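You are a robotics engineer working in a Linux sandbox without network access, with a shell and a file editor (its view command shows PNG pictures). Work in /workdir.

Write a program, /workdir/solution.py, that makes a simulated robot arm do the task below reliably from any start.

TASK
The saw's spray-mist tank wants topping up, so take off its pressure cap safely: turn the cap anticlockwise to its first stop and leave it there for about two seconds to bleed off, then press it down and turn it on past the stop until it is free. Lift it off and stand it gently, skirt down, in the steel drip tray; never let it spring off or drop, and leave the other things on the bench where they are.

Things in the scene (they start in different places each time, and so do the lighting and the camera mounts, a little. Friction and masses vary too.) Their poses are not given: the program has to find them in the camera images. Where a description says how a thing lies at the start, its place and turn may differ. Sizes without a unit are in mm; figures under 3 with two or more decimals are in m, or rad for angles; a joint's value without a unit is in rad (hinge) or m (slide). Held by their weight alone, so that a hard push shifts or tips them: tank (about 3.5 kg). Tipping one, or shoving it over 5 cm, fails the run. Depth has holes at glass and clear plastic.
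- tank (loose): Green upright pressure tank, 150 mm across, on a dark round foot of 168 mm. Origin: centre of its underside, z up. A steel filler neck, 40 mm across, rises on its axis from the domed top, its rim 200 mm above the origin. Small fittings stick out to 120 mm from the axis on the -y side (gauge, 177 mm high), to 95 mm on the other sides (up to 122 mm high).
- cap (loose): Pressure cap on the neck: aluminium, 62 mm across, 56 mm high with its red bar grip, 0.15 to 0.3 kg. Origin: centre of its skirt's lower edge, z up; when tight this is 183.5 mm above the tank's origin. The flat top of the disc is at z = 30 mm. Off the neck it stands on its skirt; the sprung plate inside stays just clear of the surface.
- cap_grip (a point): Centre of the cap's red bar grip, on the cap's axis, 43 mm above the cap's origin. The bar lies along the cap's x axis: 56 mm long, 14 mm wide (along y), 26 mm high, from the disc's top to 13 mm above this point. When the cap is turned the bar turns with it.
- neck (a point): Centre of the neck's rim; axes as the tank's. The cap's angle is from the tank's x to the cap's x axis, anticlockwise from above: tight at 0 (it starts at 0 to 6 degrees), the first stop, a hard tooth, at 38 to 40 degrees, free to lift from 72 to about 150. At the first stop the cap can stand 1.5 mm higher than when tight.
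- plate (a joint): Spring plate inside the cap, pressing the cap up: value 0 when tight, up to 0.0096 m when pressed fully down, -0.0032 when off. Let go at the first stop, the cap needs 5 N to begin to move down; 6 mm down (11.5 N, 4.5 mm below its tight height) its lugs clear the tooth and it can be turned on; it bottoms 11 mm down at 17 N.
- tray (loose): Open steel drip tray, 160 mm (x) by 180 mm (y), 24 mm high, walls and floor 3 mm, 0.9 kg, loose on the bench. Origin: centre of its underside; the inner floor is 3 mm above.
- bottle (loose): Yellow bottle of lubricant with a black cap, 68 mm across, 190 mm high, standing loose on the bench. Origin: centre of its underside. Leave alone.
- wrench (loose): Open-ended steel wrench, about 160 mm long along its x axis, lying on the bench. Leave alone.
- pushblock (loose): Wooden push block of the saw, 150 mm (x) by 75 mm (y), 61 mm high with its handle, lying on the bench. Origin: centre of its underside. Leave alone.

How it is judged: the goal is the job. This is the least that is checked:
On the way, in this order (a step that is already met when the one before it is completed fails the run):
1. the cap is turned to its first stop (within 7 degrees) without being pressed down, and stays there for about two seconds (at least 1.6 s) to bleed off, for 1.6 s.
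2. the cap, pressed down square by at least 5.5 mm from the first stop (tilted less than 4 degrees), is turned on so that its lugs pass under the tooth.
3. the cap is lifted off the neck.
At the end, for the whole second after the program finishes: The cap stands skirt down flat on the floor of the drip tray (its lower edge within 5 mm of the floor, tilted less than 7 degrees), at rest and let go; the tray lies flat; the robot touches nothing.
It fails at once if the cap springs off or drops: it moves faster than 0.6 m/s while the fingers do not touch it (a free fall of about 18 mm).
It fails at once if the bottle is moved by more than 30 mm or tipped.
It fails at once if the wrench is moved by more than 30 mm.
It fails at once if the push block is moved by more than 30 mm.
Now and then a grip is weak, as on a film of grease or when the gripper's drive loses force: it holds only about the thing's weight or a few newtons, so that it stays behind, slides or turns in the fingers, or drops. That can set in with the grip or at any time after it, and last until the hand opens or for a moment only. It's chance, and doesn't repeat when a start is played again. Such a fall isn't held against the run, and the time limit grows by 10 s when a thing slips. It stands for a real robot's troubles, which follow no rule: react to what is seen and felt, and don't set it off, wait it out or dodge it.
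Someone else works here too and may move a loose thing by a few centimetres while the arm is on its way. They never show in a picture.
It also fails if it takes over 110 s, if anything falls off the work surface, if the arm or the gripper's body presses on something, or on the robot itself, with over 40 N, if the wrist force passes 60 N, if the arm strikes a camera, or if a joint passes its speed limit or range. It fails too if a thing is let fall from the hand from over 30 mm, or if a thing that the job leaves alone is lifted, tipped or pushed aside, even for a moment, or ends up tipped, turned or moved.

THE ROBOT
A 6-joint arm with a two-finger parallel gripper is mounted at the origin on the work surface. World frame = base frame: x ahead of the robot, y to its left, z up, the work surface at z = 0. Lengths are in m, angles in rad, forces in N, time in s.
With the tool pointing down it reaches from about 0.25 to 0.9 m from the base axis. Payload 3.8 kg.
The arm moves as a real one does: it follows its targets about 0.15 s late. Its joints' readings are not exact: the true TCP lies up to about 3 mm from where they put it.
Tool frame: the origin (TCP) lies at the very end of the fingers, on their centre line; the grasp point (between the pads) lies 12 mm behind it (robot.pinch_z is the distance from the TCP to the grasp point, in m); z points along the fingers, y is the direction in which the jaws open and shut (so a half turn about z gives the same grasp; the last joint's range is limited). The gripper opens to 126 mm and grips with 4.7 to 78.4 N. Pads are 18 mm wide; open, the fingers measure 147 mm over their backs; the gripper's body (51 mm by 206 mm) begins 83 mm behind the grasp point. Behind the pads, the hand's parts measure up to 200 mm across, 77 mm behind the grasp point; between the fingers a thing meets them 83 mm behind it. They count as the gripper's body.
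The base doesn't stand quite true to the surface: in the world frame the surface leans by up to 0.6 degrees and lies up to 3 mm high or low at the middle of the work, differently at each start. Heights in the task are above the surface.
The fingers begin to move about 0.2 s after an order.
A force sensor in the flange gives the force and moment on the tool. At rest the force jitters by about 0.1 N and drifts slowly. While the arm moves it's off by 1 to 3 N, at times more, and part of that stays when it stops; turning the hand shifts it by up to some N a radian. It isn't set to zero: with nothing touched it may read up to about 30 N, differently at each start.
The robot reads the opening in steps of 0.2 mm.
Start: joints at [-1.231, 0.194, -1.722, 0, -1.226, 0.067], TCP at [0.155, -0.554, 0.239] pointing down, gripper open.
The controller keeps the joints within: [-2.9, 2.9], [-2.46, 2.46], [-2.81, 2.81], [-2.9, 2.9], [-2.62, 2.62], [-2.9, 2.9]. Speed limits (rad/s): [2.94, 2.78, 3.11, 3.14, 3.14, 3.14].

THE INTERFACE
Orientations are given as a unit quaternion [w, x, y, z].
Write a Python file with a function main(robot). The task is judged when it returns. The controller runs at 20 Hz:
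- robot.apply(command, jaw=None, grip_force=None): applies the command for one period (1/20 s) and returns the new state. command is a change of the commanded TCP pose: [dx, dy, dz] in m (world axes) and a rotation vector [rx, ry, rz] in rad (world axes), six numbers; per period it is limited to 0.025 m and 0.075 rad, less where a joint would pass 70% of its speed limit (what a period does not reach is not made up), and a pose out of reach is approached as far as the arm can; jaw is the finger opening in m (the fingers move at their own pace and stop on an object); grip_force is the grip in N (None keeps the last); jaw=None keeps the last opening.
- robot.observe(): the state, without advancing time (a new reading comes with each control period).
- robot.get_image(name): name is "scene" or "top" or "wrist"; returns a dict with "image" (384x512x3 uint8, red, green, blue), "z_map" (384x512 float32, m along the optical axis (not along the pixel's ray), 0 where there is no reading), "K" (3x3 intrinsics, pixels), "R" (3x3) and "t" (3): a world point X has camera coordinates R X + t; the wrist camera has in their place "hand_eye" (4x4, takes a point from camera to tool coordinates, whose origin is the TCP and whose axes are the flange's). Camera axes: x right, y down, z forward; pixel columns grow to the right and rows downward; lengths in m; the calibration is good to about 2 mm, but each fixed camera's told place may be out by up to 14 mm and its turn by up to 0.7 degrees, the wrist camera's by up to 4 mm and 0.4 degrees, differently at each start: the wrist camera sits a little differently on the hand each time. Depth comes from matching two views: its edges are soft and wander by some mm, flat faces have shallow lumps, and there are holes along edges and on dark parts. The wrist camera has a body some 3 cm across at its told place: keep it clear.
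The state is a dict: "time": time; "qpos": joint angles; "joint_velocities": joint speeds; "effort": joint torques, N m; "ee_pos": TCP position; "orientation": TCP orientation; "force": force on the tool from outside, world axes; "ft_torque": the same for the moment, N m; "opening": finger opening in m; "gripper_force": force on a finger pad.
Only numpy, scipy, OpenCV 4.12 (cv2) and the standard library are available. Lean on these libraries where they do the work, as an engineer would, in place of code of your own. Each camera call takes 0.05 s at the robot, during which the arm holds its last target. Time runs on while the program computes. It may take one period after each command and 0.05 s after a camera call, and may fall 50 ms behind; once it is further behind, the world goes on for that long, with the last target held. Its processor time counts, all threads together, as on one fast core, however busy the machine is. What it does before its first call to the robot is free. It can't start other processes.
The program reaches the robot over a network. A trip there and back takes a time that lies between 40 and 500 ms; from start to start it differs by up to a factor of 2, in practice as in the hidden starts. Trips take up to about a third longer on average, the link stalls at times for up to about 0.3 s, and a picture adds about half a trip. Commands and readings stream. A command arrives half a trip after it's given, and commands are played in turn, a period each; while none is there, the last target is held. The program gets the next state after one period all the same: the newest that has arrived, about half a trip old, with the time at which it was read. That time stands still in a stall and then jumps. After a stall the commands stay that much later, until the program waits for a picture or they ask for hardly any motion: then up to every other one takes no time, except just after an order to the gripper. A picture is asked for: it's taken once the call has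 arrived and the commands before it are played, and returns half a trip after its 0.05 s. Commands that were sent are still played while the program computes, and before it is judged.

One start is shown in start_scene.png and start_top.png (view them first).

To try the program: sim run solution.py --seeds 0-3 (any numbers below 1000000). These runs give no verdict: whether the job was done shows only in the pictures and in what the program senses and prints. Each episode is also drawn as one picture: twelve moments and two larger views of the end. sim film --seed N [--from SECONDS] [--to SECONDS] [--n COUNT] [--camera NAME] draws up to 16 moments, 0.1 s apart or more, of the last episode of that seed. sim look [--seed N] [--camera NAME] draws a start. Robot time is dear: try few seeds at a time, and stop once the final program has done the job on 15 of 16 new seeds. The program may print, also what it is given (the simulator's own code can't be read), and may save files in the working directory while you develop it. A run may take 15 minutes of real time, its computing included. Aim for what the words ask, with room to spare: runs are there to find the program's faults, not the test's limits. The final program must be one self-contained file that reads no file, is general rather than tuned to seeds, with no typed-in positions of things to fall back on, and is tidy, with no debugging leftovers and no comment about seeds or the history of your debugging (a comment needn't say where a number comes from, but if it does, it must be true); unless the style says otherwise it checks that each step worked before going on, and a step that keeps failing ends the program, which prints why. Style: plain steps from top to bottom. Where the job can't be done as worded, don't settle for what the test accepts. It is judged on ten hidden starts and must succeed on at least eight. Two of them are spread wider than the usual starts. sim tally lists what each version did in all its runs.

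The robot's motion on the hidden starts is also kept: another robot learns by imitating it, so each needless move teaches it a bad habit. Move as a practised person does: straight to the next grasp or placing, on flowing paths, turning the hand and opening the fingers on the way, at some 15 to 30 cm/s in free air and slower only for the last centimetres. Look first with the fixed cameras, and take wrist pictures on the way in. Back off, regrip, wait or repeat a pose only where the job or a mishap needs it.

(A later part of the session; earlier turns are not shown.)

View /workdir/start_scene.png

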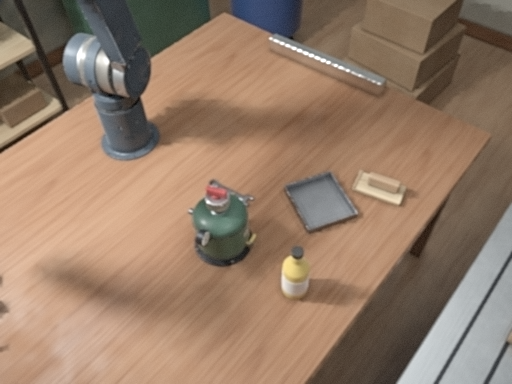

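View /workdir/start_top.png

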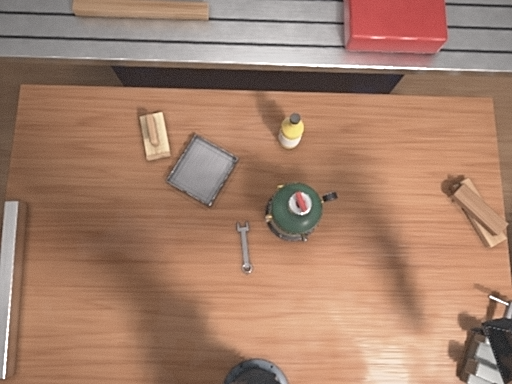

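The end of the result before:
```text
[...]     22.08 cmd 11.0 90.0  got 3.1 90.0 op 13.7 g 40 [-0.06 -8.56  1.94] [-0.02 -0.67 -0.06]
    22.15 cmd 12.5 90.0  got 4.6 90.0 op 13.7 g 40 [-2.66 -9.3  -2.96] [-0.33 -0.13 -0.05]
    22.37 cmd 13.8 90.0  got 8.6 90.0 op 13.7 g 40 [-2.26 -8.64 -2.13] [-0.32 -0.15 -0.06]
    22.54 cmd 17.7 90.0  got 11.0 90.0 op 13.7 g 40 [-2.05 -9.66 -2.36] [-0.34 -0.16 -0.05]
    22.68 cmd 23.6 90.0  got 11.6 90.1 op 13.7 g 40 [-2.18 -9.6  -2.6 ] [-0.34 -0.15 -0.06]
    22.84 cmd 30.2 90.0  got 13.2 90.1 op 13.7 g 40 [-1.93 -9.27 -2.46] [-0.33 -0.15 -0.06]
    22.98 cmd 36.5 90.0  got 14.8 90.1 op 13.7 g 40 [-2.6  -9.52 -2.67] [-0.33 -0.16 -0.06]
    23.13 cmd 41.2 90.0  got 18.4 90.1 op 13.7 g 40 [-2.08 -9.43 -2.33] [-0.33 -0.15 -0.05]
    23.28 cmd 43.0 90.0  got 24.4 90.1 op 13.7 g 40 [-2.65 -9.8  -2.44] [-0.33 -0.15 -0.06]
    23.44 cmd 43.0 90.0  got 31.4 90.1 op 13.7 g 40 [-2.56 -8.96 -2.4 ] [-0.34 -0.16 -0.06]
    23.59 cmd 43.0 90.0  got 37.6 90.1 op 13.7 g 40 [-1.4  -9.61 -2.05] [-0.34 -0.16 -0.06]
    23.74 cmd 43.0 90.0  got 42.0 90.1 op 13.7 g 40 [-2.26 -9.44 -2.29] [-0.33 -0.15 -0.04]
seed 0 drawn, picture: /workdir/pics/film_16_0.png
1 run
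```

```bash
cd /workdir; cat > v6.py <<'E'
import pickle,cv2,numpy as np
from scipy.spatial.transform import Rotation as Ro
np.set_printoptions(precision=2,suppress=True,linewidth=200)
log,pics,v=pickle.load(open('data/m00.pkl','rb'))
for w,s,c in pics: print(s['time'],(s['ee_pos']-c[:3])*1e3,s['force'],Ro.from_quat(s['orientation'],scalar_first=True).inv().apply(s['force']),s['ft_torque'])
q0=None
for c,s in log:
    if 13.3<s['time']<18.2:
        if q0 is None:q0=s['qpos'];p0=s['ee_pos']
        print('%.2f'%s['time'],'%.1f'%((c[2]-p0[2])*1e3),(s['ee_pos']-p0)*1e3,(s['qpos']-q0)*1e3,s['effort'][[1,2,4]],s['force'][2].round(1))
cv2.imwrite('d.png',np.vstack([np.hstack([p[0]['image'][...,::-1] for p in pics[i:i+3]]) for i in (0,3)]))
E
python3 v6.py
```

View /workdir/d.png

```text
4.1917 [ 0.   -0.86  1.16] [  0.08   9.16 -17.27] [-4.92 -7.72 17.27] [0.22 0.13 0.07]
6.225 [ 0.47 -0.38  1.16] [  0.52   9.47 -17.19] [-4.87 -8.13 17.19] [0.22 0.1  0.08]
7.9917 [-0.13 -0.6   0.63] [ -0.83   7.8  -14.41] [-5.04 -6.01 14.41] [-0.14  0.43  0.07]
12.9833 [-0.04 -0.56  0.7 ] [ -2.82   6.12 -12.29] [-1.94 -6.45 12.29] [ 0.12  0.07 -0.59]
17.9917 [ 0.78 -0.31  3.58] [-6.58  3.84 -8.21] [-6.25 -4.39  8.19] [-0.37  1.09  0.02]
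24.4417 [ 0.09 -0.68  0.75] [ -1.99   0.17 -19.89] [-0.98 -1.74 19.89] [-0.12 -0.04  0.01]
13.33 -0.7 [0. 0. 0.] [0. 0. 0. 0. 0. 0.] [ 4.17 31.7   2.03] -12.6
13.38 -0.7 [-0.   -0.   -0.01] [ 0.    0.01 -0.   -0.   -0.   -0.01] [ 4.29 31.94  2.1 ] -12.6
13.43 -0.7 [-0. -0. -0.] [-0.    0.   -0.01 -0.    0.   -0.01] [ 4.33 32.11  2.07] -12.3
13.49 -0.7 [-0.01 -0.   -0.01] [-0.    0.   -0.01 -0.   -0.01  1.43] [ 4.43 32.35  2.05] -12.6
13.54 -0.6 [-0. -0.  0.] [ 0.   -0.   -0.   -0.01  0.    5.91] [ 4.55 32.47  2.04] -12.4
13.58 -0.4 [-0.01  0.   -0.01] [ 0.01  0.01 -0.01  0.   -0.   10.56] [ 4.63 32.76  2.07] -12.4
13.64 -0.3 [-0.  0.  0.] [ 0.01  0.    0.   -0.   -0.01 18.15] [ 4.75 32.9   2.05] -12.9
13.69 -0.1 [-0.02  0.01 -0.01] [ 0.02  0.   -0.01  0.   -0.02 25.13] [ 4.79 33.08  2.06] -12.2
13.74 0.0 [-0.01  0.   -0.  ] [ 0.01 -0.01 -0.01 -0.   -0.01 31.33] [ 4.85 33.36  2.03] -12.5
13.79 0.2 [-0.    0.01  0.01] [ 0.02  0.01  0.03  0.01 -0.04 37.08] [ 4.97 32.56  2.04] -13.0
13.84 0.3 [0.09 0.04 0.12] [ 0.02  0.01  0.26  0.   -0.12 42.09] [ 5.04 32.18  2.11] -13.2
13.88 0.5 [0.12 0.05 0.15] [ 0.02  0.01  0.33  0.   -0.14 45.35] [ 4.85 32.64  2.03] -13.3
13.93 0.6 [0.12 0.04 0.15] [ 0.01  0.01  0.32 -0.01 -0.14 47.67] [ 4.42 33.    2.02] -12.7
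13.99 0.8 [0.13 0.04 0.15] [ 0.01  0.02  0.33 -0.01 -0.13 49.89] [ 3.43 33.57  1.8 ] -12.6
14.03 0.9 [0.12 0.04 0.15] [ 0.    0.02  0.32 -0.   -0.13 50.54] [ 2.88 33.9   1.63] -12.9
14.05 1.1 [0.13 0.04 0.15] [ 0.01  0.02  0.33 -0.   -0.14 50.9 ] [ 2.36 34.24  1.56] -12.9
14.11 1.2 [0.13 0.05 0.15] [ 0.02  0.01  0.33 -0.01 -0.13 51.47] [ 1.17 35.    1.23] -12.7
14.16 1.4 [0.21 0.07 0.25] [ 0.01  0.02  0.54  0.   -0.21 51.73] [-0.1  33.98  0.93] -12.9
14.24 1.5 [0.5  0.16 0.51] [ 0.02  0.02  1.09 -0.02 -0.21 52.1 ] [-2.45 33.85  0.45] -13.1
14.29 1.7 [0.62 0.2  0.62] [ 0.01  0.03  1.33  0.   -0.21 52.18] [-4.15 34.    0.  ] -14.1
14.33 1.8 [0.68 0.22 0.68] [ 0.01  0.03  1.45 -0.01 -0.2  52.21] [-5.69 34.41 -0.33] -14.5
14.37 2.0 [0.71 0.23 0.7 ] [ 0.01  0.03  1.5  -0.01 -0.21 52.24] [-6.9  34.67 -0.64] -14.7
14.42 2.1 [0.75 0.25 0.74] [ 0.01  0.05  1.6   0.   -0.21 52.27] [-8.89 35.   -1.16] -15.0
14.49 2.3 [0.83 0.27 0.81] [ 0.    0.05  1.75  0.   -0.22 52.3 ] [-12.31  35.45  -1.95] -16.1
14.54 2.3 [0.75 0.25 0.91] [ 0.02  0.05  1.95  0.   -0.77 52.34] [-14.7   35.32  -1.98] -17.3
14.58 2.3 [0.74 0.25 1.  ] [ 0.01  0.07  2.17  0.01 -1.13 52.35] [-16.85  35.2   -2.15] -18.9
14.63 2.3 [0.71 0.24 1.1 ] [ 0.01  0.09  2.41  0.02 -1.61 52.35] [-19.66  35.45  -2.37] -19.9
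14.68 2.3 [0.66 0.23 1.18] [ 0.02  0.09  2.58  0.03 -2.   52.37] [-22.56  35.61  -2.62] -20.9
14.74 2.3 [0.63 0.22 1.28] [ 0.02  0.1   2.79  0.03 -2.43 52.37] [-26.12  35.77  -2.94] -22.3
14.78 2.3 [0.61 0.22 1.35] [ 0.02  0.1   2.95  0.03 -2.73 52.39] [-28.84  35.9   -3.06] -22.7
14.83 2.3 [0.57 0.2  1.41] [ 0.01  0.13  3.1   0.03 -3.08 52.38] [-32.24  36.11  -3.39] -24.3
14.87 2.3 [0.54 0.2  1.44] [ 0.02  0.13  3.18  0.04 -3.29 52.39] [-34.45  36.34  -3.54] -25.4
14.92 2.3 [0.52 0.19 1.48] [ 0.01  0.14  3.26  0.04 -3.49 52.38] [-37.73  36.7   -3.83] -26.9
14.97 2.3 [0.49 0.19 1.48] [ 0.02  0.16  3.29  0.05 -3.61 52.38] [-40.82  36.94  -4.09] -27.8
15.03 2.0 [0.47 0.18 1.5 ] [ 0.02  0.17  3.33  0.05 -3.72 52.38] [-44.37  37.18  -4.37] -29.1
15.08 1.8 [0.46 0.18 1.52] [ 0.02  0.18  3.38  0.05 -3.83 52.39] [-48.09  37.34  -4.62] -30.3
15.12 1.5 [0.44 0.17 1.52] [ 0.01  0.2   3.4   0.05 -3.91 52.39] [-50.76  37.5   -4.77] -31.1
15.18 1.3 [0.43 0.16 1.53] [ 0.02  0.21  3.43  0.05 -4.01 52.39] [-53.93  37.62  -5.04] -31.8
15.24 1.0 [0.42 0.17 1.54] [ 0.03  0.2   3.45  0.05 -4.05 52.39] [-54.48  37.71  -5.08] -32.5
15.28 0.8 [0.42 0.16 1.53] [ 0.02  0.21  3.45  0.05 -4.05 52.4 ] [-54.48  37.68  -5.14] -32.5
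15.33 0.5 [0.42 0.17 1.54] [ 0.02  0.21  3.45  0.06 -4.05 52.38] [-54.41  37.65  -5.05] -32.5
15.38 0.3 [0.42 0.16 1.53] [ 0.01  0.21  3.45  0.06 -4.05 52.39] [-53.98  37.52  -5.02] -32.6
15.43 0.0 [0.42 0.17 1.54] [ 0.02  0.21  3.45  0.06 -4.05 52.39] [-52.98  36.96  -4.91] -32.5
15.49 -0.2 [0.42 0.16 1.53] [ 0.02  0.2   3.44  0.05 -4.05 52.39] [-51.87  36.38  -4.57] -32.7
15.53 -0.5 [0.42 0.16 1.54] [ 0.02  0.2   3.45  0.04 -4.05 52.4 ] [-50.94  35.87  -4.41] -32.5
15.57 -0.7 [0.42 0.16 1.54] [ 0.02  0.21  3.45  0.05 -4.05 52.39] [-49.92  35.3   -4.2 ] -32.1
15.62 -1.0 [0.42 0.16 1.53] [ 0.01  0.21  3.45  0.05 -4.04 52.39] [-48.84  34.72  -3.99] -32.3
15.67 -1.2 [0.42 0.17 1.54] [ 0.01  0.21  3.46  0.07 -4.05 52.38] [-47.64  34.    -3.66] -32.6
15.72 -1.5 [0.42 0.16 1.53] [ 0.03  0.21  3.45  0.05 -4.04 52.39] [-46.38  33.27  -3.35] -32.5
15.76 -1.7 [0.43 0.16 1.54] [ 0.01  0.2   3.45  0.05 -4.05 52.39] [-45.22  32.68  -3.16] -32.3
15.81 -2.0 [0.42 0.17 1.54] [ 0.03  0.2   3.45  0.05 -4.05 52.39] [-43.96  31.97  -2.76] -32.5
15.88 -2.2 [0.43 0.17 1.54] [ 0.02  0.21  3.46  0.06 -4.04 52.38] [-42.09  30.91  -2.34] -32.6
15.93 -2.5 [0.42 0.16 1.54] [ 0.01  0.2   3.45  0.06 -4.05 52.39] [-40.81  30.13  -1.98] -32.3
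15.97 -2.7 [0.42 0.17 1.54] [ 0.02  0.21  3.45  0.05 -4.05 52.38] [-39.95  29.67  -1.84] -32.5
16.03 -3.0 [0.42 0.17 1.53] [ 0.03  0.2   3.44  0.05 -4.05 52.39] [-38.21  28.71  -1.35] -32.4
16.08 -3.2 [0.42 0.16 1.54] [ 0.02  0.2   3.45  0.06 -4.05 52.39] [-36.97  28.02  -1.09] -32.6
16.12 -3.5 [0.42 0.17 1.53] [ 0.03  0.21  3.45  0.05 -4.04 52.4 ] [-35.91  27.37  -0.83] -32.7
16.19 -3.7 [0.42 0.16 1.53] [ 0.01  0.21  3.45  0.06 -4.05 52.39] [-34.16  26.4   -0.39] -32.5
16.23 -4.0 [0.42 0.17 1.54] [ 0.02  0.2   3.46  0.06 -4.05 52.38] [-33.09  25.83  -0.1 ] -32.6
16.28 -4.2 [0.42 0.17 1.53] [ 0.03  0.21  3.45  0.05 -4.05 52.38] [-31.8   25.06   0.21] -32.7
16.33 -4.5 [0.42 0.17 1.54] [ 0.02  0.2   3.45  0.06 -4.04 52.38] [-30.46  24.36   0.53] -32.4
16.38 -4.7 [0.42 0.16 1.54] [ 0.02  0.2   3.45  0.05 -4.05 52.39] [-29.25  23.61   0.85] -32.3
16.40 -5.0 [0.42 0.16 1.53] [ 0.01  0.21  3.45  0.06 -4.05 52.39] [-28.78  23.42   0.93] -32.6
16.49 -5.2 [0.43 0.17 1.53] [ 0.03  0.21  3.44  0.06 -4.   52.38] [-26.4   22.09   1.29] -32.2
16.54 -5.5 [0.51 0.19 1.5 ] [ 0.02  0.2   3.37  0.06 -3.67 52.39] [-23.27  19.02   2.18] -30.2
16.58 -5.7 [0.58 0.22 1.49] [ 0.02  0.18  3.32  0.06 -3.38 52.38] [-20.2   16.11   2.97] -28.8
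16.63 -6.0 [0.7  0.25 1.37] [ 0.02  0.12  3.01  0.04 -2.55 52.38] [-16.24  15.52   3.69] -22.8
16.67 -6.2 [0.79 0.26 1.2 ] [ 0.01  0.07  2.59  0.02 -1.65 52.38] [-13.36  14.63   3.95] -18.7
16.74 -6.5 [0.86 0.27 0.65] [ 0.01  0.03  1.38 -0.02  0.44 52.38] [-6.42 13.2   4.37] -14.0
16.79 -6.7 [0.88 0.28 0.21] [ 0.01  0.02  0.46 -0.02  1.92 52.38] [-1.48 12.67  4.53] -13.4
16.84 -7.0 [ 0.86  0.27 -0.26] [ 0.01  0.01 -0.54 -0.02  3.44 52.37] [ 3.73 12.71  4.5 ] -12.6
16.89 -7.2 [ 0.83  0.26 -0.73] [ 0.    0.02 -1.53 -0.03  4.89 52.37] [ 7.67 12.77  4.44] -11.8
16.91 -7.5 [ 0.82  0.26 -0.91] [ 0.01  0.1  -1.81 -0.03  5.35 52.38] [ 6.4  12.82  4.32] -11.4
16.95 -7.7 [ 0.79  0.24 -1.44] [ 0.    0.57 -2.42 -0.03  6.32 52.38] [ 2.72 12.91  4.07] -11.3
17.04 -7.7 [ 0.79  0.24 -2.21] [ 0.01  1.57 -2.96 -0.04  7.44 52.37] [ 1.08 11.77  4.13] -9.9
17.07 -7.7 [ 0.8   0.25 -2.33] [ 0.01  1.74 -3.03 -0.04  7.61 52.38] [ 1.32 11.58  4.19] -10.2
17.12 -7.7 [ 0.81  0.25 -2.55] [ 0.01  2.02 -3.2  -0.03  7.97 52.38] [ 1.88 11.38  4.34] -9.5
17.18 -7.7 [ 0.81  0.25 -2.83] [ 0.    2.28 -3.5  -0.04  8.53 52.38] [ 2.46 11.4   4.32] -9.5
17.23 -7.7 [ 0.82  0.25 -3.01] [ 0.01  2.44 -3.71 -0.04  8.91 52.37] [ 2.66 11.39  4.34] -9.3
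17.28 -7.7 [ 0.82  0.25 -3.27] [ 0.01  2.66 -4.02 -0.04  9.47 52.37] [ 2.8  11.33  4.39] -9.0
17.32 -7.7 [ 0.82  0.25 -3.45] [ 0.01  2.82 -4.24 -0.04  9.85 52.38] [ 2.89 11.29  4.4 ] -9.2
17.37 -7.7 [ 0.82  0.24 -3.64] [-0.    2.99 -4.45 -0.05 10.23 52.37] [ 2.9  11.19  4.45] -8.8
17.43 -7.7 [ 0.82  0.24 -3.91] [ 0.    3.24 -4.76 -0.05 10.76 52.37] [ 2.5  11.37  4.46] -8.7
17.48 -7.7 [ 0.81  0.25 -4.02] [ 0.01  3.34 -4.88 -0.05 10.97 52.38] [ 2.41 11.31  4.4 ] -8.5
18.03 -7.7 [ 0.82  0.25 -4.13] [ 0.01  3.44 -4.99 -0.05 11.19 52.38] [ 2.93 11.12  4.47] -8.2
18.08 -7.7 [ 0.82  0.25 -4.13] [-0.    3.44 -4.98 -0.04 11.19 52.38] [ 2.83 11.09  4.48] -8.6
18.12 -7.7 [ 0.82  0.25 -4.12] [ 0.    3.44 -4.99 -0.05 11.19 52.38] [ 2.86 11.09  4.48] -8.3
18.15 -7.7 [ 0.82  0.25 -4.13] [ 0.    3.44 -4.99 -0.04 11.2  52.37] [ 2.9  11.07  4.49] -8.2
18.18 -7.7 [ 0.82  0.25 -4.12] [ 0.    3.44 -4.99 -0.05 11.19 52.37] [ 2.89 11.17  4.55] -8.4
```

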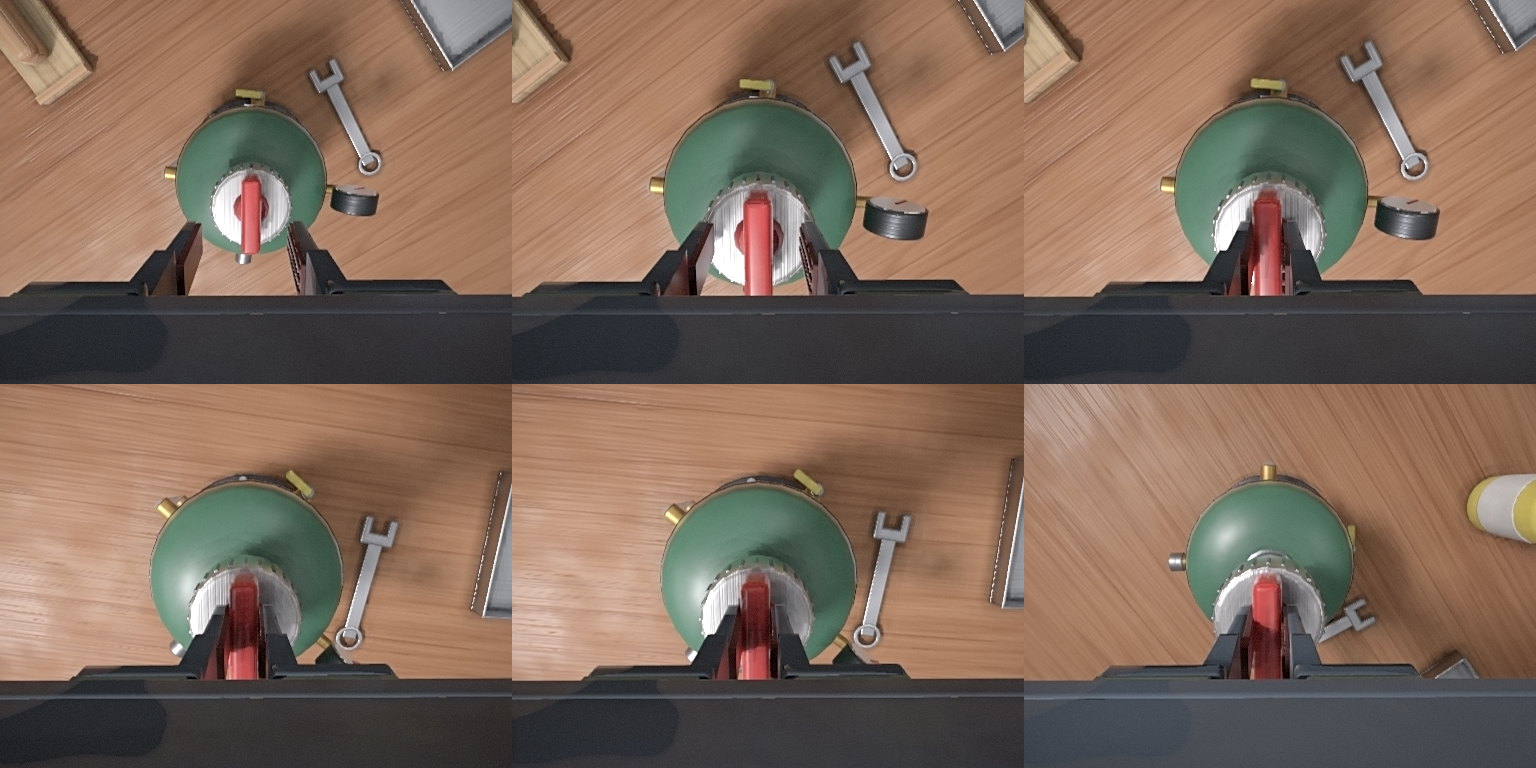

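```bash
cd /workdir; cat > solution.py <<'E'
"""Take the pressure cap off the mist tank and stand it in the drip tray.

The hand points straight down throughout, so a pose is [x, y, z, yaw].
Units are m, rad, N and s.
"""
from collections import namedtuple

import cv2
import numpy as np
from scipy import ndimage
from scipy.spatial.transform import Rotation

DEG = np.pi / 180
PERIOD = 0.05
TRIES = 4

# The things
CAP_HEIGHT, CAP_RADIUS = 0.056, 0.031
BAR_WIDTH, BAR_HEIGHT = 0.014, 0.026
TIGHT_BAR_TOP = 0.1835 + CAP_HEIGHT
NECK_RIM = 0.200
TRAY_RIM = np.array([0.157, 0.177])     # along the middle of the walls

# The hand, in tool coordinates
PAD_FRONT = 0.009
PAD_BACK_END = -0.050
HAND_FOOTPRINT = (-0.03, 0.085, 0.103)  # x from, x to (camera), half length in y
WRIST_RANGE = 155 * DEG

# The way of working
FAST, NEAR, SLOW = 0.25, 0.10, 0.02
SPIN = 70 * DEG
GRIP = 50.0
JAW_LOOK, JAW_NEAR = 0.060, 0.040
LOOK_HEIGHT = 0.045                     # fingertips above the bar
TIP_GAP = 0.002                         # fingertips above the disc while gripping
PRESS, PRESS_MIN = 0.0073, 0.006        # below the tight height; lugs clear at 0.0045
PRESS_SAG = 0.0045                      # how far the arm gives under the spring
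TURN_ON = 55 * DEG                      # from the first stop to well inside the free range
STOP_TORQUE, JAM_TORQUE = 0.2, 0.45
TRAY_LOOK_HEIGHT = 0.09                 # skirt above the bench

View = namedtuple("View", "points valid image")
Bar = namedtuple("Bar", "top yaw")      # centre of its top face, and its direction
Hold = namedtuple("Hold", "depth tilt")  # bar top above the fingertips, and its slope
Tray = namedtuple("Tray", "centre yaw")


class Mishap(Exception):
    """A step did not work, and may be tried again."""


class GiveUp(Exception):
    """The job cannot be carried on."""


def wrap(angle, span=2 * np.pi):
    return (angle + span / 2) % span - span / 2


def in_frame(xy, origin, yaw):
    """Plan coordinates of xy in the frame at origin that is turned by yaw."""
    c, s = np.cos(yaw), np.sin(yaw)
    return (xy - origin) @ np.array([[c, -s], [s, c]])


# ---------------------------------------------------------------- moving

class Arm:
    """Streams smooth motions, and keeps the commanded pose and the newest state."""

    def __init__(self, robot):
        self.robot = robot
        self.state = robot.observe()
        self.target = np.zeros(4)
        self.target = self.pose()
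        self.camera_error = None
        self.zero_wrench()

    def rotation(self):
        return Rotation.from_quat(np.roll(self.state["orientation"], -1)).as_matrix()

    def pose(self):
        rot = self.rotation()
        yaw = self.target[3] + wrap(np.arctan2(rot[1, 0], rot[0, 0]) - self.target[3])
        return np.r_[self.state["ee_pos"], yaw]

    def zero_wrench(self):
        self.zero = self.state["force"][2], self.state["ft_torque"][2]

    def push(self):
        """Downward force of the hand on what it touches."""
        return self.state["force"][2] - self.zero[0]

    def twist(self):
        """Anticlockwise torque of the hand on what it touches."""
        return self.zero[1] - self.state["ft_torque"][2]

    def grip_is_firm(self):
        return (abs(self.state["opening"] - BAR_WIDTH) < 0.0015
                and self.state["gripper_force"] > GRIP / 2)

    def is_empty(self):
        return self.state["opening"] < BAR_WIDTH / 2

    def step(self, pose, jaw=None):
        change = pose - self.target
        self.target = np.array(pose)
        self.state = self.robot.apply([*change[:3], 0, 0, change[3]], jaw=jaw, grip_force=GRIP)

    def wait(self, seconds, jaw=None, until=lambda: False):
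        """Hold still. Returns whether `until` came true."""
        for _ in range(round(seconds / PERIOD)):
            self.step(self.target, jaw)
            if until():
                return True
        return False

    def glide(self, *legs, jaw=None, until=lambda: False, blend=0.5):
        """Flow through legs of (pose, speed[, turning speed]), rounding the corners.

        Stops early, and returns True, when `until` comes true.
        """
        path = [self.target]
        for pose, speed, *spin in legs:
            change = pose - path[-1]
            seconds = max(np.linalg.norm(change[:3]) / speed,
                          abs(change[3]) / (spin[0] if spin else SPIN), PERIOD)
            path.extend(np.linspace(path[-1], pose, int(np.ceil(seconds / PERIOD)) + 1)[1:])
        window = np.hanning(round(blend / PERIOD) + 2)[1:-1]
        steps = np.column_stack([np.convolve(axis, window / window.sum())
                                 for axis in np.diff(path, axis=0).T])
        for change in steps:
            self.step(self.target + change, jaw)
            if until():
                while np.linalg.norm(change[:3]) > 0.002:
                    change = change * 0.7
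                    self.step(self.target + change)
                return True
        return False

    def moved(self, up=0.0, turn=0.0):
        return self.target + [0, 0, up, turn]

    def look(self, camera):
        """A picture as points in the world. The state catches up with all commands."""
        if camera == "wrist":
            self.wait(0.15)
        shot = self.robot.get_image(camera)
        self.state = self.robot.observe()
        depth, k = shot["z_map"], shot["K"]
        rows, cols = np.indices(depth.shape)
        points = np.dstack([(cols - k[0, 2]) / k[0, 0] * depth,
                            (rows - k[1, 2]) / k[1, 1] * depth, depth])
        valid = depth > 0
        if camera != "wrist":
            return View((points - shot["t"]) @ shot["R"], valid, shot["image"])
        points = points @ shot["hand_eye"][:3, :3].T + shot["hand_eye"][:3, 3]
        if self.camera_error is None:
            self.camera_error = finger_offset(points[valid], self.state["opening"])
        points = (points - self.camera_error) @ self.rotation().T + self.state["ee_pos"]
        return View(points, valid, shot["image"])

    def beyond_fingers(self, view):
        """The view without the hand itself."""
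        return view._replace(valid=view.valid & (view.points[..., 2] < self.pose()[2] - 0.008))


# ---------------------------------------------------------------- seeing

def finger_offset(points, opening):
    """The wrist camera's mounting error: how far from their true place it sees the pads."""
    x, y, z = points[(abs(points[:, 0]) < 0.016) & (abs(points[:, 2] + 0.035) < 0.024)].T
    along_pad = z > -0.042
    offsets = []
    for side in (1, -1):
        outward = side * y - opening / 2
        pad = along_pad & (abs(outward) < 0.006)
        if pad.sum() < 50:
            raise GiveUp("the wrist camera does not see the fingers")
        face = np.median(outward[pad & (x < np.percentile(x[pad], 90) - 0.003)])
        front = np.median(x[along_pad & (abs(outward - face - 0.005) < 0.002)])
        ledge = (z < -0.044) & (abs(outward - face) < 0.002) & (abs(x - front + 0.007) < 0.005)
        offsets.append([front - PAD_FRONT, side * face, np.median(z[ledge]) - PAD_BACK_END])
    offset = np.mean(offsets, axis=0)
    if not np.linalg.norm(offset) < 0.01:
        raise GiveUp("the wrist camera does not see the fingers where they should be")
    return offset


def within_reach(view):
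    x, y, z = np.moveaxis(view.points, -1, 0)
    return view.valid & (x > 0) & (abs(np.hypot(x, y) - 0.56) < 0.36) & (z > -0.03)


def fit_plane(points, tolerances):
    """Coefficients (a, b, c) of z = a x + b y + c, shedding outliers in rounds."""
    terms = np.c_[points[:, :2], np.ones(len(points))]
    plane = np.array([0, 0, np.median(points[:, 2])])
    for tolerance in tolerances:
        near = abs(terms @ plane - points[:, 2]) < tolerance
        plane = np.linalg.lstsq(terms[near], points[near, 2], rcond=None)[0]
    return plane


def levelled(view):
    """The view within reach, with z as the height above the bench."""
    valid = within_reach(view)
    low = view.points[valid & (view.points[..., 2] < 0.03)][::7]
    if len(low) < 100:
        raise GiveUp("the bench is not in view")
    a, b, c = fit_plane(low, (0.02, 0.008, 0.004))
    points = view.points.copy()
    points[..., 2] -= a * points[..., 0] + b * points[..., 1] + c
    return View(points, valid, view.image)


def long_axis(xy):
    x, y = np.linalg.eigh(np.cov(xy.T))[1][:, 1]
    return np.arctan2(y, x)


def spot_bar(view, lowest=0.005):
    """Rough place of the red bar, or None."""
    r, g, b = np.moveaxis(view.image.astype(np.float32), -1, 0)
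    z = view.points[..., 2]
    red = ((r > 1.35 * g + 5) & (r - g > 3 * (g - b)) & within_reach(view)
           & (z > lowest) & (z < TIGHT_BAR_TOP + 0.03))
    labels, count = ndimage.label(ndimage.binary_dilation(red, iterations=2))
    sizes = np.bincount(labels[red], minlength=count + 1)
    for label in np.argsort(-sizes)[:5]:
        if sizes[label] < 15:
            break
        points = view.points[red & (labels == label)]
        centre = np.median(points[:, :2], axis=0)
        spread = np.percentile(np.linalg.norm(points[:, :2] - centre, axis=1), 80)
        if 0.006 < spread < 0.035:
            return Bar(np.r_[centre, np.percentile(points[:, 2], 75)], long_axis(points[:, :2]))
    return None


def measure_bar(view, rough):
    """Exact pose of the bar from its flat top; None unless it is all seen on an upright cap."""
    points = view.points[view.valid]
    points = points[np.linalg.norm(points[:, :2] - rough.top[:2], axis=1) < 0.045]
    top = points[abs(points[:, 2] - rough.top[2]) < 0.003]
    if len(top) < 100:
        return None
    yaw = long_axis(top[:, :2])
    low, high = np.percentile(in_frame(top[:, :2], 0, yaw), [2, 98], axis=0)
    centre = in_frame((low + high) / 2, 0, -yaw)
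    height = np.median(top[:, 2])
    length, width = high - low
    plan = in_frame(points[:, :2], centre, yaw)
    disc = points[(abs(plan[:, 1]) > 0.014) & (np.linalg.norm(plan, axis=1) < 0.026), 2]
    upright = len(disc) > 30 and np.median(abs(height - BAR_HEIGHT - disc)) < 0.003
    if upright and 0.047 < length < 0.060 and 0.009 < width < 0.017:
        return Bar(np.r_[centre, height], yaw)
    return None


def measure_hold(arm, view):
    """How the bar sits between the closed fingers."""
    x, y, z = ((view.points[view.valid] - arm.state["ee_pos"]) @ arm.rotation()).T
    bar = (abs(x - 0.003) < 0.017) & (abs(y) < 0.004) & (z > -0.04) & (z < 0.005)
    if arm.is_empty() or bar.sum() < 100:
        raise Mishap("the cap is not in the fingers")
    slope, _, level = fit_plane(np.c_[x[bar], y[bar], z[bar]], (0.02, 0.004, 0.002))
    return Hold(-level, np.arctan(slope))


def find_tray(view, near=None):
    """The tray, found by matching its rim in a levelled view's height map; or None."""
    cell = 0.004
    points = view.points[view.valid]
    if near is not None:
        points = points[np.linalg.norm(points[:, :2] - near, axis=1) < 0.25]
    if len(points) < 500:
        return None
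    corner = points[:, :2].min(axis=0) - 0.1
    index = np.round((points[:, :2] - corner) / cell).astype(int)
    shape = index.max(axis=0) + 25
    flat = np.ravel_multi_index(index.T, shape)
    count, total = (np.bincount(flat, weights, shape.prod()).reshape(shape)
                    for weights in (None, points[:, 2]))
    height = total / np.maximum(count, 1)
    seen = ((count > 0) & ~ndimage.binary_dilation(height > 0.035, iterations=2)).astype(np.float32)
    height = (np.clip(height, -0.005, 0.015) * seen).astype(np.float32)

    grid = (np.dstack(np.indices((71, 71))) - 35) * cell
    best, tray = 0.003, None
    for yaw in np.arange(0, np.pi, 6 * DEG):
        outside = (abs(in_frame(grid, 0, yaw)) - TRAY_RIM / 2).max(axis=2)
        rim = (abs(outside) < 0.004).astype(np.float32)
        beside = (abs(abs(outside) - 0.016) < 0.005).astype(np.float32)
        kernel = rim / rim.sum() - beside / beside.sum()
        score = cv2.filter2D(height, -1, kernel, borderType=cv2.BORDER_CONSTANT)
        if score.max() > best:
            best = score.max()
            tray = Tray(corner + cell * np.array(np.unravel_index(score.argmax(), shape)), yaw)
    return tray


def tall_points(view):
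    """Plan positions of whatever is high enough to meet the hand's body low over the bench."""
    z = view.points[..., 2]
    tall = ndimage.binary_erosion(view.valid & (z > 0.075) & (z < NECK_RIM + 0.01))
    return view.points[tall][:, :2]


def clearance(tall, xy, yaw):
    """Gap in plan between the hand at xy and the tall things."""
    x, y = in_frame(tall, xy, yaw).T
    back, front, half = HAND_FOOTPRINT
    gaps = np.hypot(x - np.clip(x, back, front), y - np.clip(y, -half, half))
    return gaps.min(initial=1.0)


# ---------------------------------------------------------------- the steps

def wrist_angle(xy, yaw):
    """The last joint's angle with the hand pointing down at xy."""
    return np.arctan2(xy[1], xy[0]) - yaw


def grasp_yaw(arm, bar, to_turn):
    """Of the two ways to take the bar, the nearer that leaves room to turn it."""
    options = [yaw for yaw in wrap(bar.yaw) + np.pi * np.arange(-2, 3)
               if to_turn - WRIST_RANGE < wrist_angle(bar.top, yaw) < WRIST_RANGE]
    return min(options, key=lambda yaw: abs(yaw - arm.target[3]))


def sight_bar(arm, bar, to_turn):
    """Fly to just above the bar and measure it there, following it if it has been moved."""
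    for _ in range(TRIES):
        above = np.r_[bar.top + [0, 0, LOOK_HEIGHT], grasp_yaw(arm, bar, to_turn)]
        arm.glide((above, FAST), jaw=JAW_LOOK, blend=0.7)
        view = arm.beyond_fingers(arm.look("wrist"))
        rough = spot_bar(view)
        if rough is None:
            bar = bar._replace(top=bar.top + [0, 0, 0.06])
            continue
        exact = measure_bar(view, rough)
        if exact and abs(grasp_yaw(arm, exact, to_turn) - arm.target[3]) < 30 * DEG:
            return exact
        bar = exact or rough
    raise GiveUp("no upright cap to be seen from the wrist")


def grip_bar(arm, bar, to_turn):
    """Come down astride the bar and close on it."""
    goal = np.r_[bar.top - [0, 0, BAR_HEIGHT - TIP_GAP], grasp_yaw(arm, bar, to_turn)]
    goal[:3] += (arm.target - arm.pose())[:3]
    arm.zero_wrench()
    if arm.glide((goal + [0, 0, BAR_HEIGHT + 0.008, 0], NEAR), (goal, NEAR / 2),
                 jaw=JAW_NEAR, until=lambda: arm.push() > 10, blend=0.4):
        raise Mishap("the fingers met something on the way down")
    arm.wait(2.0, jaw=0.0, until=lambda: arm.state["gripper_force"] > GRIP / 2)
    arm.wait(0.1)
    if not arm.grip_is_firm():
        raise Mishap("the fingers did not close firmly on the bar")


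def let_go(arm):
    """Open the fingers and rise to where the bar can be seen."""
    if not arm.wait(2.0, jaw=JAW_LOOK, until=lambda: arm.state["opening"] > 0.025):
        raise GiveUp("the fingers do not open")
    arm.glide((arm.moved(up=BAR_HEIGHT + LOOK_HEIGHT), 1.5 * NEAR))


def turn_to_stop(arm, cap):
    """Turn the cap, letting it ride up, until the tooth is felt."""
    turned = cap.turned(arm.pose()[3])
    near_stop = arm.moved(turn=max(29 * DEG - turned, 0))
    near_stop[2] = arm.pose()[2] + np.clip(cap.tight + 0.001 - cap.bar.top[2], 0, 0.001)
    past_stop = near_stop + [0, 0, 0, 47 * DEG - max(turned, 29 * DEG)]

    def ended():
        return arm.twist() > STOP_TORQUE or not arm.grip_is_firm()

    if not (arm.glide((near_stop, SLOW, 35 * DEG), (past_stop, SLOW, 5 * DEG), until=ended, blend=0.3)
            or arm.wait(0.5, until=ended)):
        raise Mishap("the first stop was not felt")
    if not arm.grip_is_firm():
        raise Mishap("the bar turned in the fingers")
    yaw = arm.pose()[3]
    cap.stop = cap.turned(yaw)
    if cap.stop < 28 * DEG:
        raise Mishap("the cap stuck short of its first stop")
    arm.glide((np.r_[arm.target[:3], yaw - 0.5 * DEG], SLOW), blend=0.15)
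    print(f"first stop after {cap.stop / DEG:.0f} degrees")


def bleed(arm, cap, bench):
    """Leave the cap at the stop for two seconds, and use the time to look round."""
    start = arm.state["time"]
    bench.update(levelled(arm.look("top")))
    cap.hold = measure_hold(arm, arm.look("wrist"))
    arm.wait(2.0, until=lambda: arm.state["time"] > start + 1.8)
    if not arm.grip_is_firm():
        raise Mishap("the grip weakened at the first stop")


def press_and_turn(arm, cap):
    """Press the cap until its lugs clear the tooth, and turn it on until it is free."""
    goal = arm.moved()
    goal[2] = cap.tight - PRESS - cap.hold.depth - PRESS_SAG
    for _ in range(TRIES):
        arm.glide((goal, SLOW), until=lambda: arm.push() > 30, blend=0.3)
        hold = measure_hold(arm, arm.look("wrist"))
        pressed = cap.tight - arm.pose()[2] - hold.depth
        if not arm.grip_is_firm() or abs(hold.tilt) > 3 * DEG:
            raise Mishap("the bar slipped while it was pressed")
        if pressed > PRESS_MIN:
            break
        if arm.push() > 25:
            raise Mishap("the cap does not go down")
        goal = arm.moved(up=1.2 * (pressed - PRESS))
    else:
        raise Mishap("the cap does not go down")
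    print(f"pressed {pressed * 1000:.1f} mm below its tight height with {arm.push():.0f} N")

    free = arm.moved(turn=cap.stop + TURN_ON - cap.turned(arm.target[3]))

    def hindered():
        return arm.twist() > JAM_TORQUE or not arm.grip_is_firm()

    if arm.glide((free, SLOW, 45 * DEG), until=hindered):
        if arm.grip_is_firm():
            cap.stop = cap.turned(arm.target[3])
            raise Mishap("the cap jammed on the tooth")
        raise Mishap("the bar turned in the fingers")


def lift_off(arm, cap):
    """Ease the spring, and draw the cap straight up until its skirt is well above the neck."""
    eased, clear = arm.moved(), arm.moved()
    eased[2] = cap.tight + 0.005 - cap.hold.depth
    clear[2] = eased[2] + 0.04
    if arm.glide((eased, 1.5 * SLOW), (clear, NEAR), blend=0.4,
                 until=lambda: arm.push() < -15 or not arm.grip_is_firm()):
        raise Mishap("the cap did not come off the neck")
    hold = measure_hold(arm, arm.look("wrist"))
    if abs(hold.depth - cap.hold.depth) > 0.003 or not arm.grip_is_firm():
        raise Mishap("the cap slid in the fingers as it was lifted")
    cap.hold = hold
    print("lifted off the neck")


def placing_yaw(arm, bench):
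    """The least turn of the hand that keeps it clear of tall things over the tray."""
    xy = bench.tray.centre
    options = [yaw for yaw in arm.target[3] + np.arange(-180, 181, 10) * DEG
               if abs(wrist_angle(xy, yaw)) < WRIST_RANGE]
    return max(options, key=lambda yaw: min(clearance(bench.tall, xy, yaw), 0.06)
               - 0.005 * abs(yaw - arm.target[3]))


def carry_to_tray(arm, cap, bench):
    """Cross to above the tray, sinking as soon as the tall things are passed."""
    start = arm.target
    goal = np.r_[bench.tray.centre, TRAY_LOOK_HEIGHT + CAP_HEIGHT - cap.hold.depth,
                 placing_yaw(arm, bench)]
    line = np.linspace(start, goal, 30)
    blocked = [pose for pose in line
               if (np.linalg.norm(bench.tall - pose[:2], axis=1) < CAP_RADIUS + 0.05).any()]
    legs = [(np.r_[pose[:2], start[2], pose[3]], FAST) for pose in blocked[-1:]]
    if arm.glide(*legs, (goal, FAST), until=arm.is_empty, blend=0.7):
        raise Mishap("the cap fell on the way to the tray")


def set_down(arm, cap, bench):
    """Find the tray's floor from close by, and lower the cap until it is felt to stand."""
    view = arm.look("wrist")
    hold = measure_hold(arm, view)
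    skirt = (arm.pose()[2] + hold.depth - CAP_HEIGHT * np.cos(hold.tilt)
             - CAP_RADIUS * abs(np.sin(hold.tilt)))
    view = view._replace(valid=view.valid & (view.points[..., 2] < skirt - 0.03))
    tray = find_tray(levelled(view), near=bench.tray.centre)
    if tray is None:
        raise GiveUp("the tray is no longer where it was seen")
    bench.tray = tray
    points = view.points[view.valid]
    floor = points[(abs(in_frame(points[:, :2], *tray)) < TRAY_RIM / 2 - 0.015).all(axis=1)]
    floor_z = fit_plane(floor, (0.005, 0.002)) @ np.r_[tray.centre, 1]

    goal = np.r_[tray.centre, arm.target[2] - (skirt - floor_z) - 0.0015, placing_yaw(arm, bench)]
    arm.zero_wrench()
    arm.glide((goal + [0, 0, 0.04, 0], 1.5 * NEAR), (goal + [0, 0, 0.008, 0], NEAR), (goal, SLOW),
              until=lambda: arm.is_empty() or arm.push() > 8, blend=0.4)
    for _ in range(TRIES):
        if arm.is_empty():
            raise Mishap("the cap fell over the tray")
        if arm.wait(0.7, until=lambda: arm.push() > 3):
            print(f"set down with {arm.push():.0f} N")
            return
        arm.glide((arm.moved(up=-0.0015), SLOW), blend=0.15)


class Cap:
    def __init__(self, bar):
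        self.bar = bar
        self.tight, self.start_yaw = bar.top[2], bar.yaw
        self.stop = None
        self.hold = None

    def turned(self, yaw):
        return wrap(yaw - self.start_yaw - 60 * DEG, np.pi) + 60 * DEG


class Bench:
    def __init__(self):
        self.tray, self.tall = None, np.empty((0, 2))

    def update(self, view):
        self.tray = find_tray(view, self.tray and self.tray.centre) or self.tray
        self.tall = np.vstack([self.tall, tall_points(view)])


def main(robot):
    arm = Arm(robot)
    view = levelled(arm.look("top"))
    bar = spot_bar(view, lowest=NECK_RIM)
    bench = Bench()
    bench.update(view)
    bar.top[2] = TIGHT_BAR_TOP
    cap = Cap(sight_bar(arm, bar, 105 * DEG))
    grip_bar(arm, cap.bar, 105 * DEG)
    turn_to_stop(arm, cap)
    bleed(arm, cap, bench)
    press_and_turn(arm, cap)
    lift_off(arm, cap)
    carry_to_tray(arm, cap, bench)
    set_down(arm, cap, bench)
    let_go(arm)
    view = arm.beyond_fingers(arm.look("wrist"))
    print(measure_bar(view, spot_bar(view)), bench.tray)
E
cat > off.py <<'E'
import pickle,glob,numpy as np,time,solution as S
class R:
    def __init__(s,d):s.d=d
    def observe(s):return s.d['s']
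    def get_image(s,n):return s.d[n]
for f in sorted(glob.glob('data/g*.pkl')):
    a=S.Arm(R(pickle.load(open(f,'rb'))))
    for c in('top','scene'):
        t=time.process_time();v=S.levelled(a.look(c));b=S.spot_bar(v,.2);b2=S.spot_bar(v);t1=time.process_time();tr=S.find_tray(v)
        print(c,b and (b.top.round(3),round(S.wrap(b.yaw,np.pi)/S.DEG)),b2 and b2.top.round(3),tr and(tr.centre.round(3),round(tr.yaw/S.DEG)),'%.2f %.2f'%(t1-t,time.process_time()-t1))
E
python3 off.py
```

```text
top (array([0.506, 0.116, 0.237]), -31) [0.506 0.116 0.237] (array([ 0.558, -0.233]), 6) 0.09 0.15
scene None None (array([ 0.532, -0.228]), 6) 0.02 0.12
top (array([ 0.516, -0.272,  0.235]), 7) [ 0.516 -0.273  0.235] (array([0.512, 0.301]), 66) 0.02 0.13
scene (array([ 0.525, -0.272,  0.237]), 9) [ 0.525 -0.272  0.237] (array([0.504, 0.31 ]), 66) 0.01 0.12
top (array([0.541, 0.291, 0.238]), -29) [0.541 0.291 0.238] (array([ 0.512, -0.201]), 6) 0.01 0.12
scene (array([0.527, 0.296, 0.232]), -42) [0.527 0.296 0.232] (array([ 0.488, -0.187]), 6) 0.01 0.12
top (array([ 0.595, -0.215,  0.236]), 40) [ 0.595 -0.215  0.236] (array([0.533, 0.364]), 42) 0.01 0.12
scene (array([ 0.613, -0.236,  0.235]), 33) [ 0.613 -0.236  0.235] (array([0.54 , 0.348]), 36) 0.01 0.12
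top (array([0.482, 0.236, 0.235]), -32) [0.482 0.236 0.235] (array([ 0.62, -0.22]), 84) 0.02 0.12
scene (array([0.484, 0.229, 0.237]), -41) [0.483 0.229 0.237] (array([ 0.612, -0.22 ]), 84) 0.02 0.12
top (array([ 0.511, -0.36 ,  0.236]), -17) [ 0.511 -0.36   0.236] (array([0.529, 0.19 ]), 84) 0.02 0.13
scene (array([ 0.519, -0.373,  0.238]), -20) [ 0.519 -0.373  0.238] (array([0.516, 0.188]), 84) 0.01 0.12
top (array([ 0.491, -0.196,  0.236]), -20) [ 0.491 -0.196  0.236] (array([0.408, 0.195]), 84) 0.01 0.12
scene (array([ 0.493, -0.193,  0.236]), -26) [ 0.492 -0.193  0.236] (array([0.4  , 0.207]), 84) 0.01 0.12
top (array([0.466, 0.189, 0.238]), -9) [0.466 0.189 0.238] (array([ 0.546, -0.212]), 162) 0.01 0.12
scene (array([0.477, 0.188, 0.234]), -17) [0.477 0.188 0.234] (array([ 0.548, -0.203]), 162) 0.01 0.12
top (array([0.429, 0.182, 0.239]), 27) [0.429 0.182 0.239] (array([ 0.453, -0.28 ]), 150) 0.01 0.13
scene (array([0.445, 0.181, 0.23 ]), 10) [0.445 0.181 0.229] (array([ 0.464, -0.279]), 150) 0.01 0.13
top (array([0.368, 0.22 , 0.237]), -34) [0.368 0.22  0.237] (array([ 0.56 , -0.254]), 168) 0.02 0.13
scene (array([0.382, 0.2  , 0.235]), -42) [0.381 0.202 0.235] (array([ 0.556, -0.263]), 168) 0.01 0.13
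top (array([0.599, 0.116, 0.237]), -23) [0.6   0.116 0.236] (array([ 0.604, -0.24 ]), 120) 0.01 0.13
scene (array([0.611, 0.121, 0.236]), -25) [0.611 0.121 0.236] (array([ 0.6  , -0.226]), 120) 0.01 0.13
top (array([ 0.446, -0.211,  0.236]), 21) [ 0.446 -0.211  0.236] (array([0.558, 0.288]), 102) 0.02 0.13
scene (array([ 0.431, -0.214,  0.236]), 10) [ 0.43  -0.214  0.236] (array([0.532, 0.293]), 102) 0.01 0.12
```

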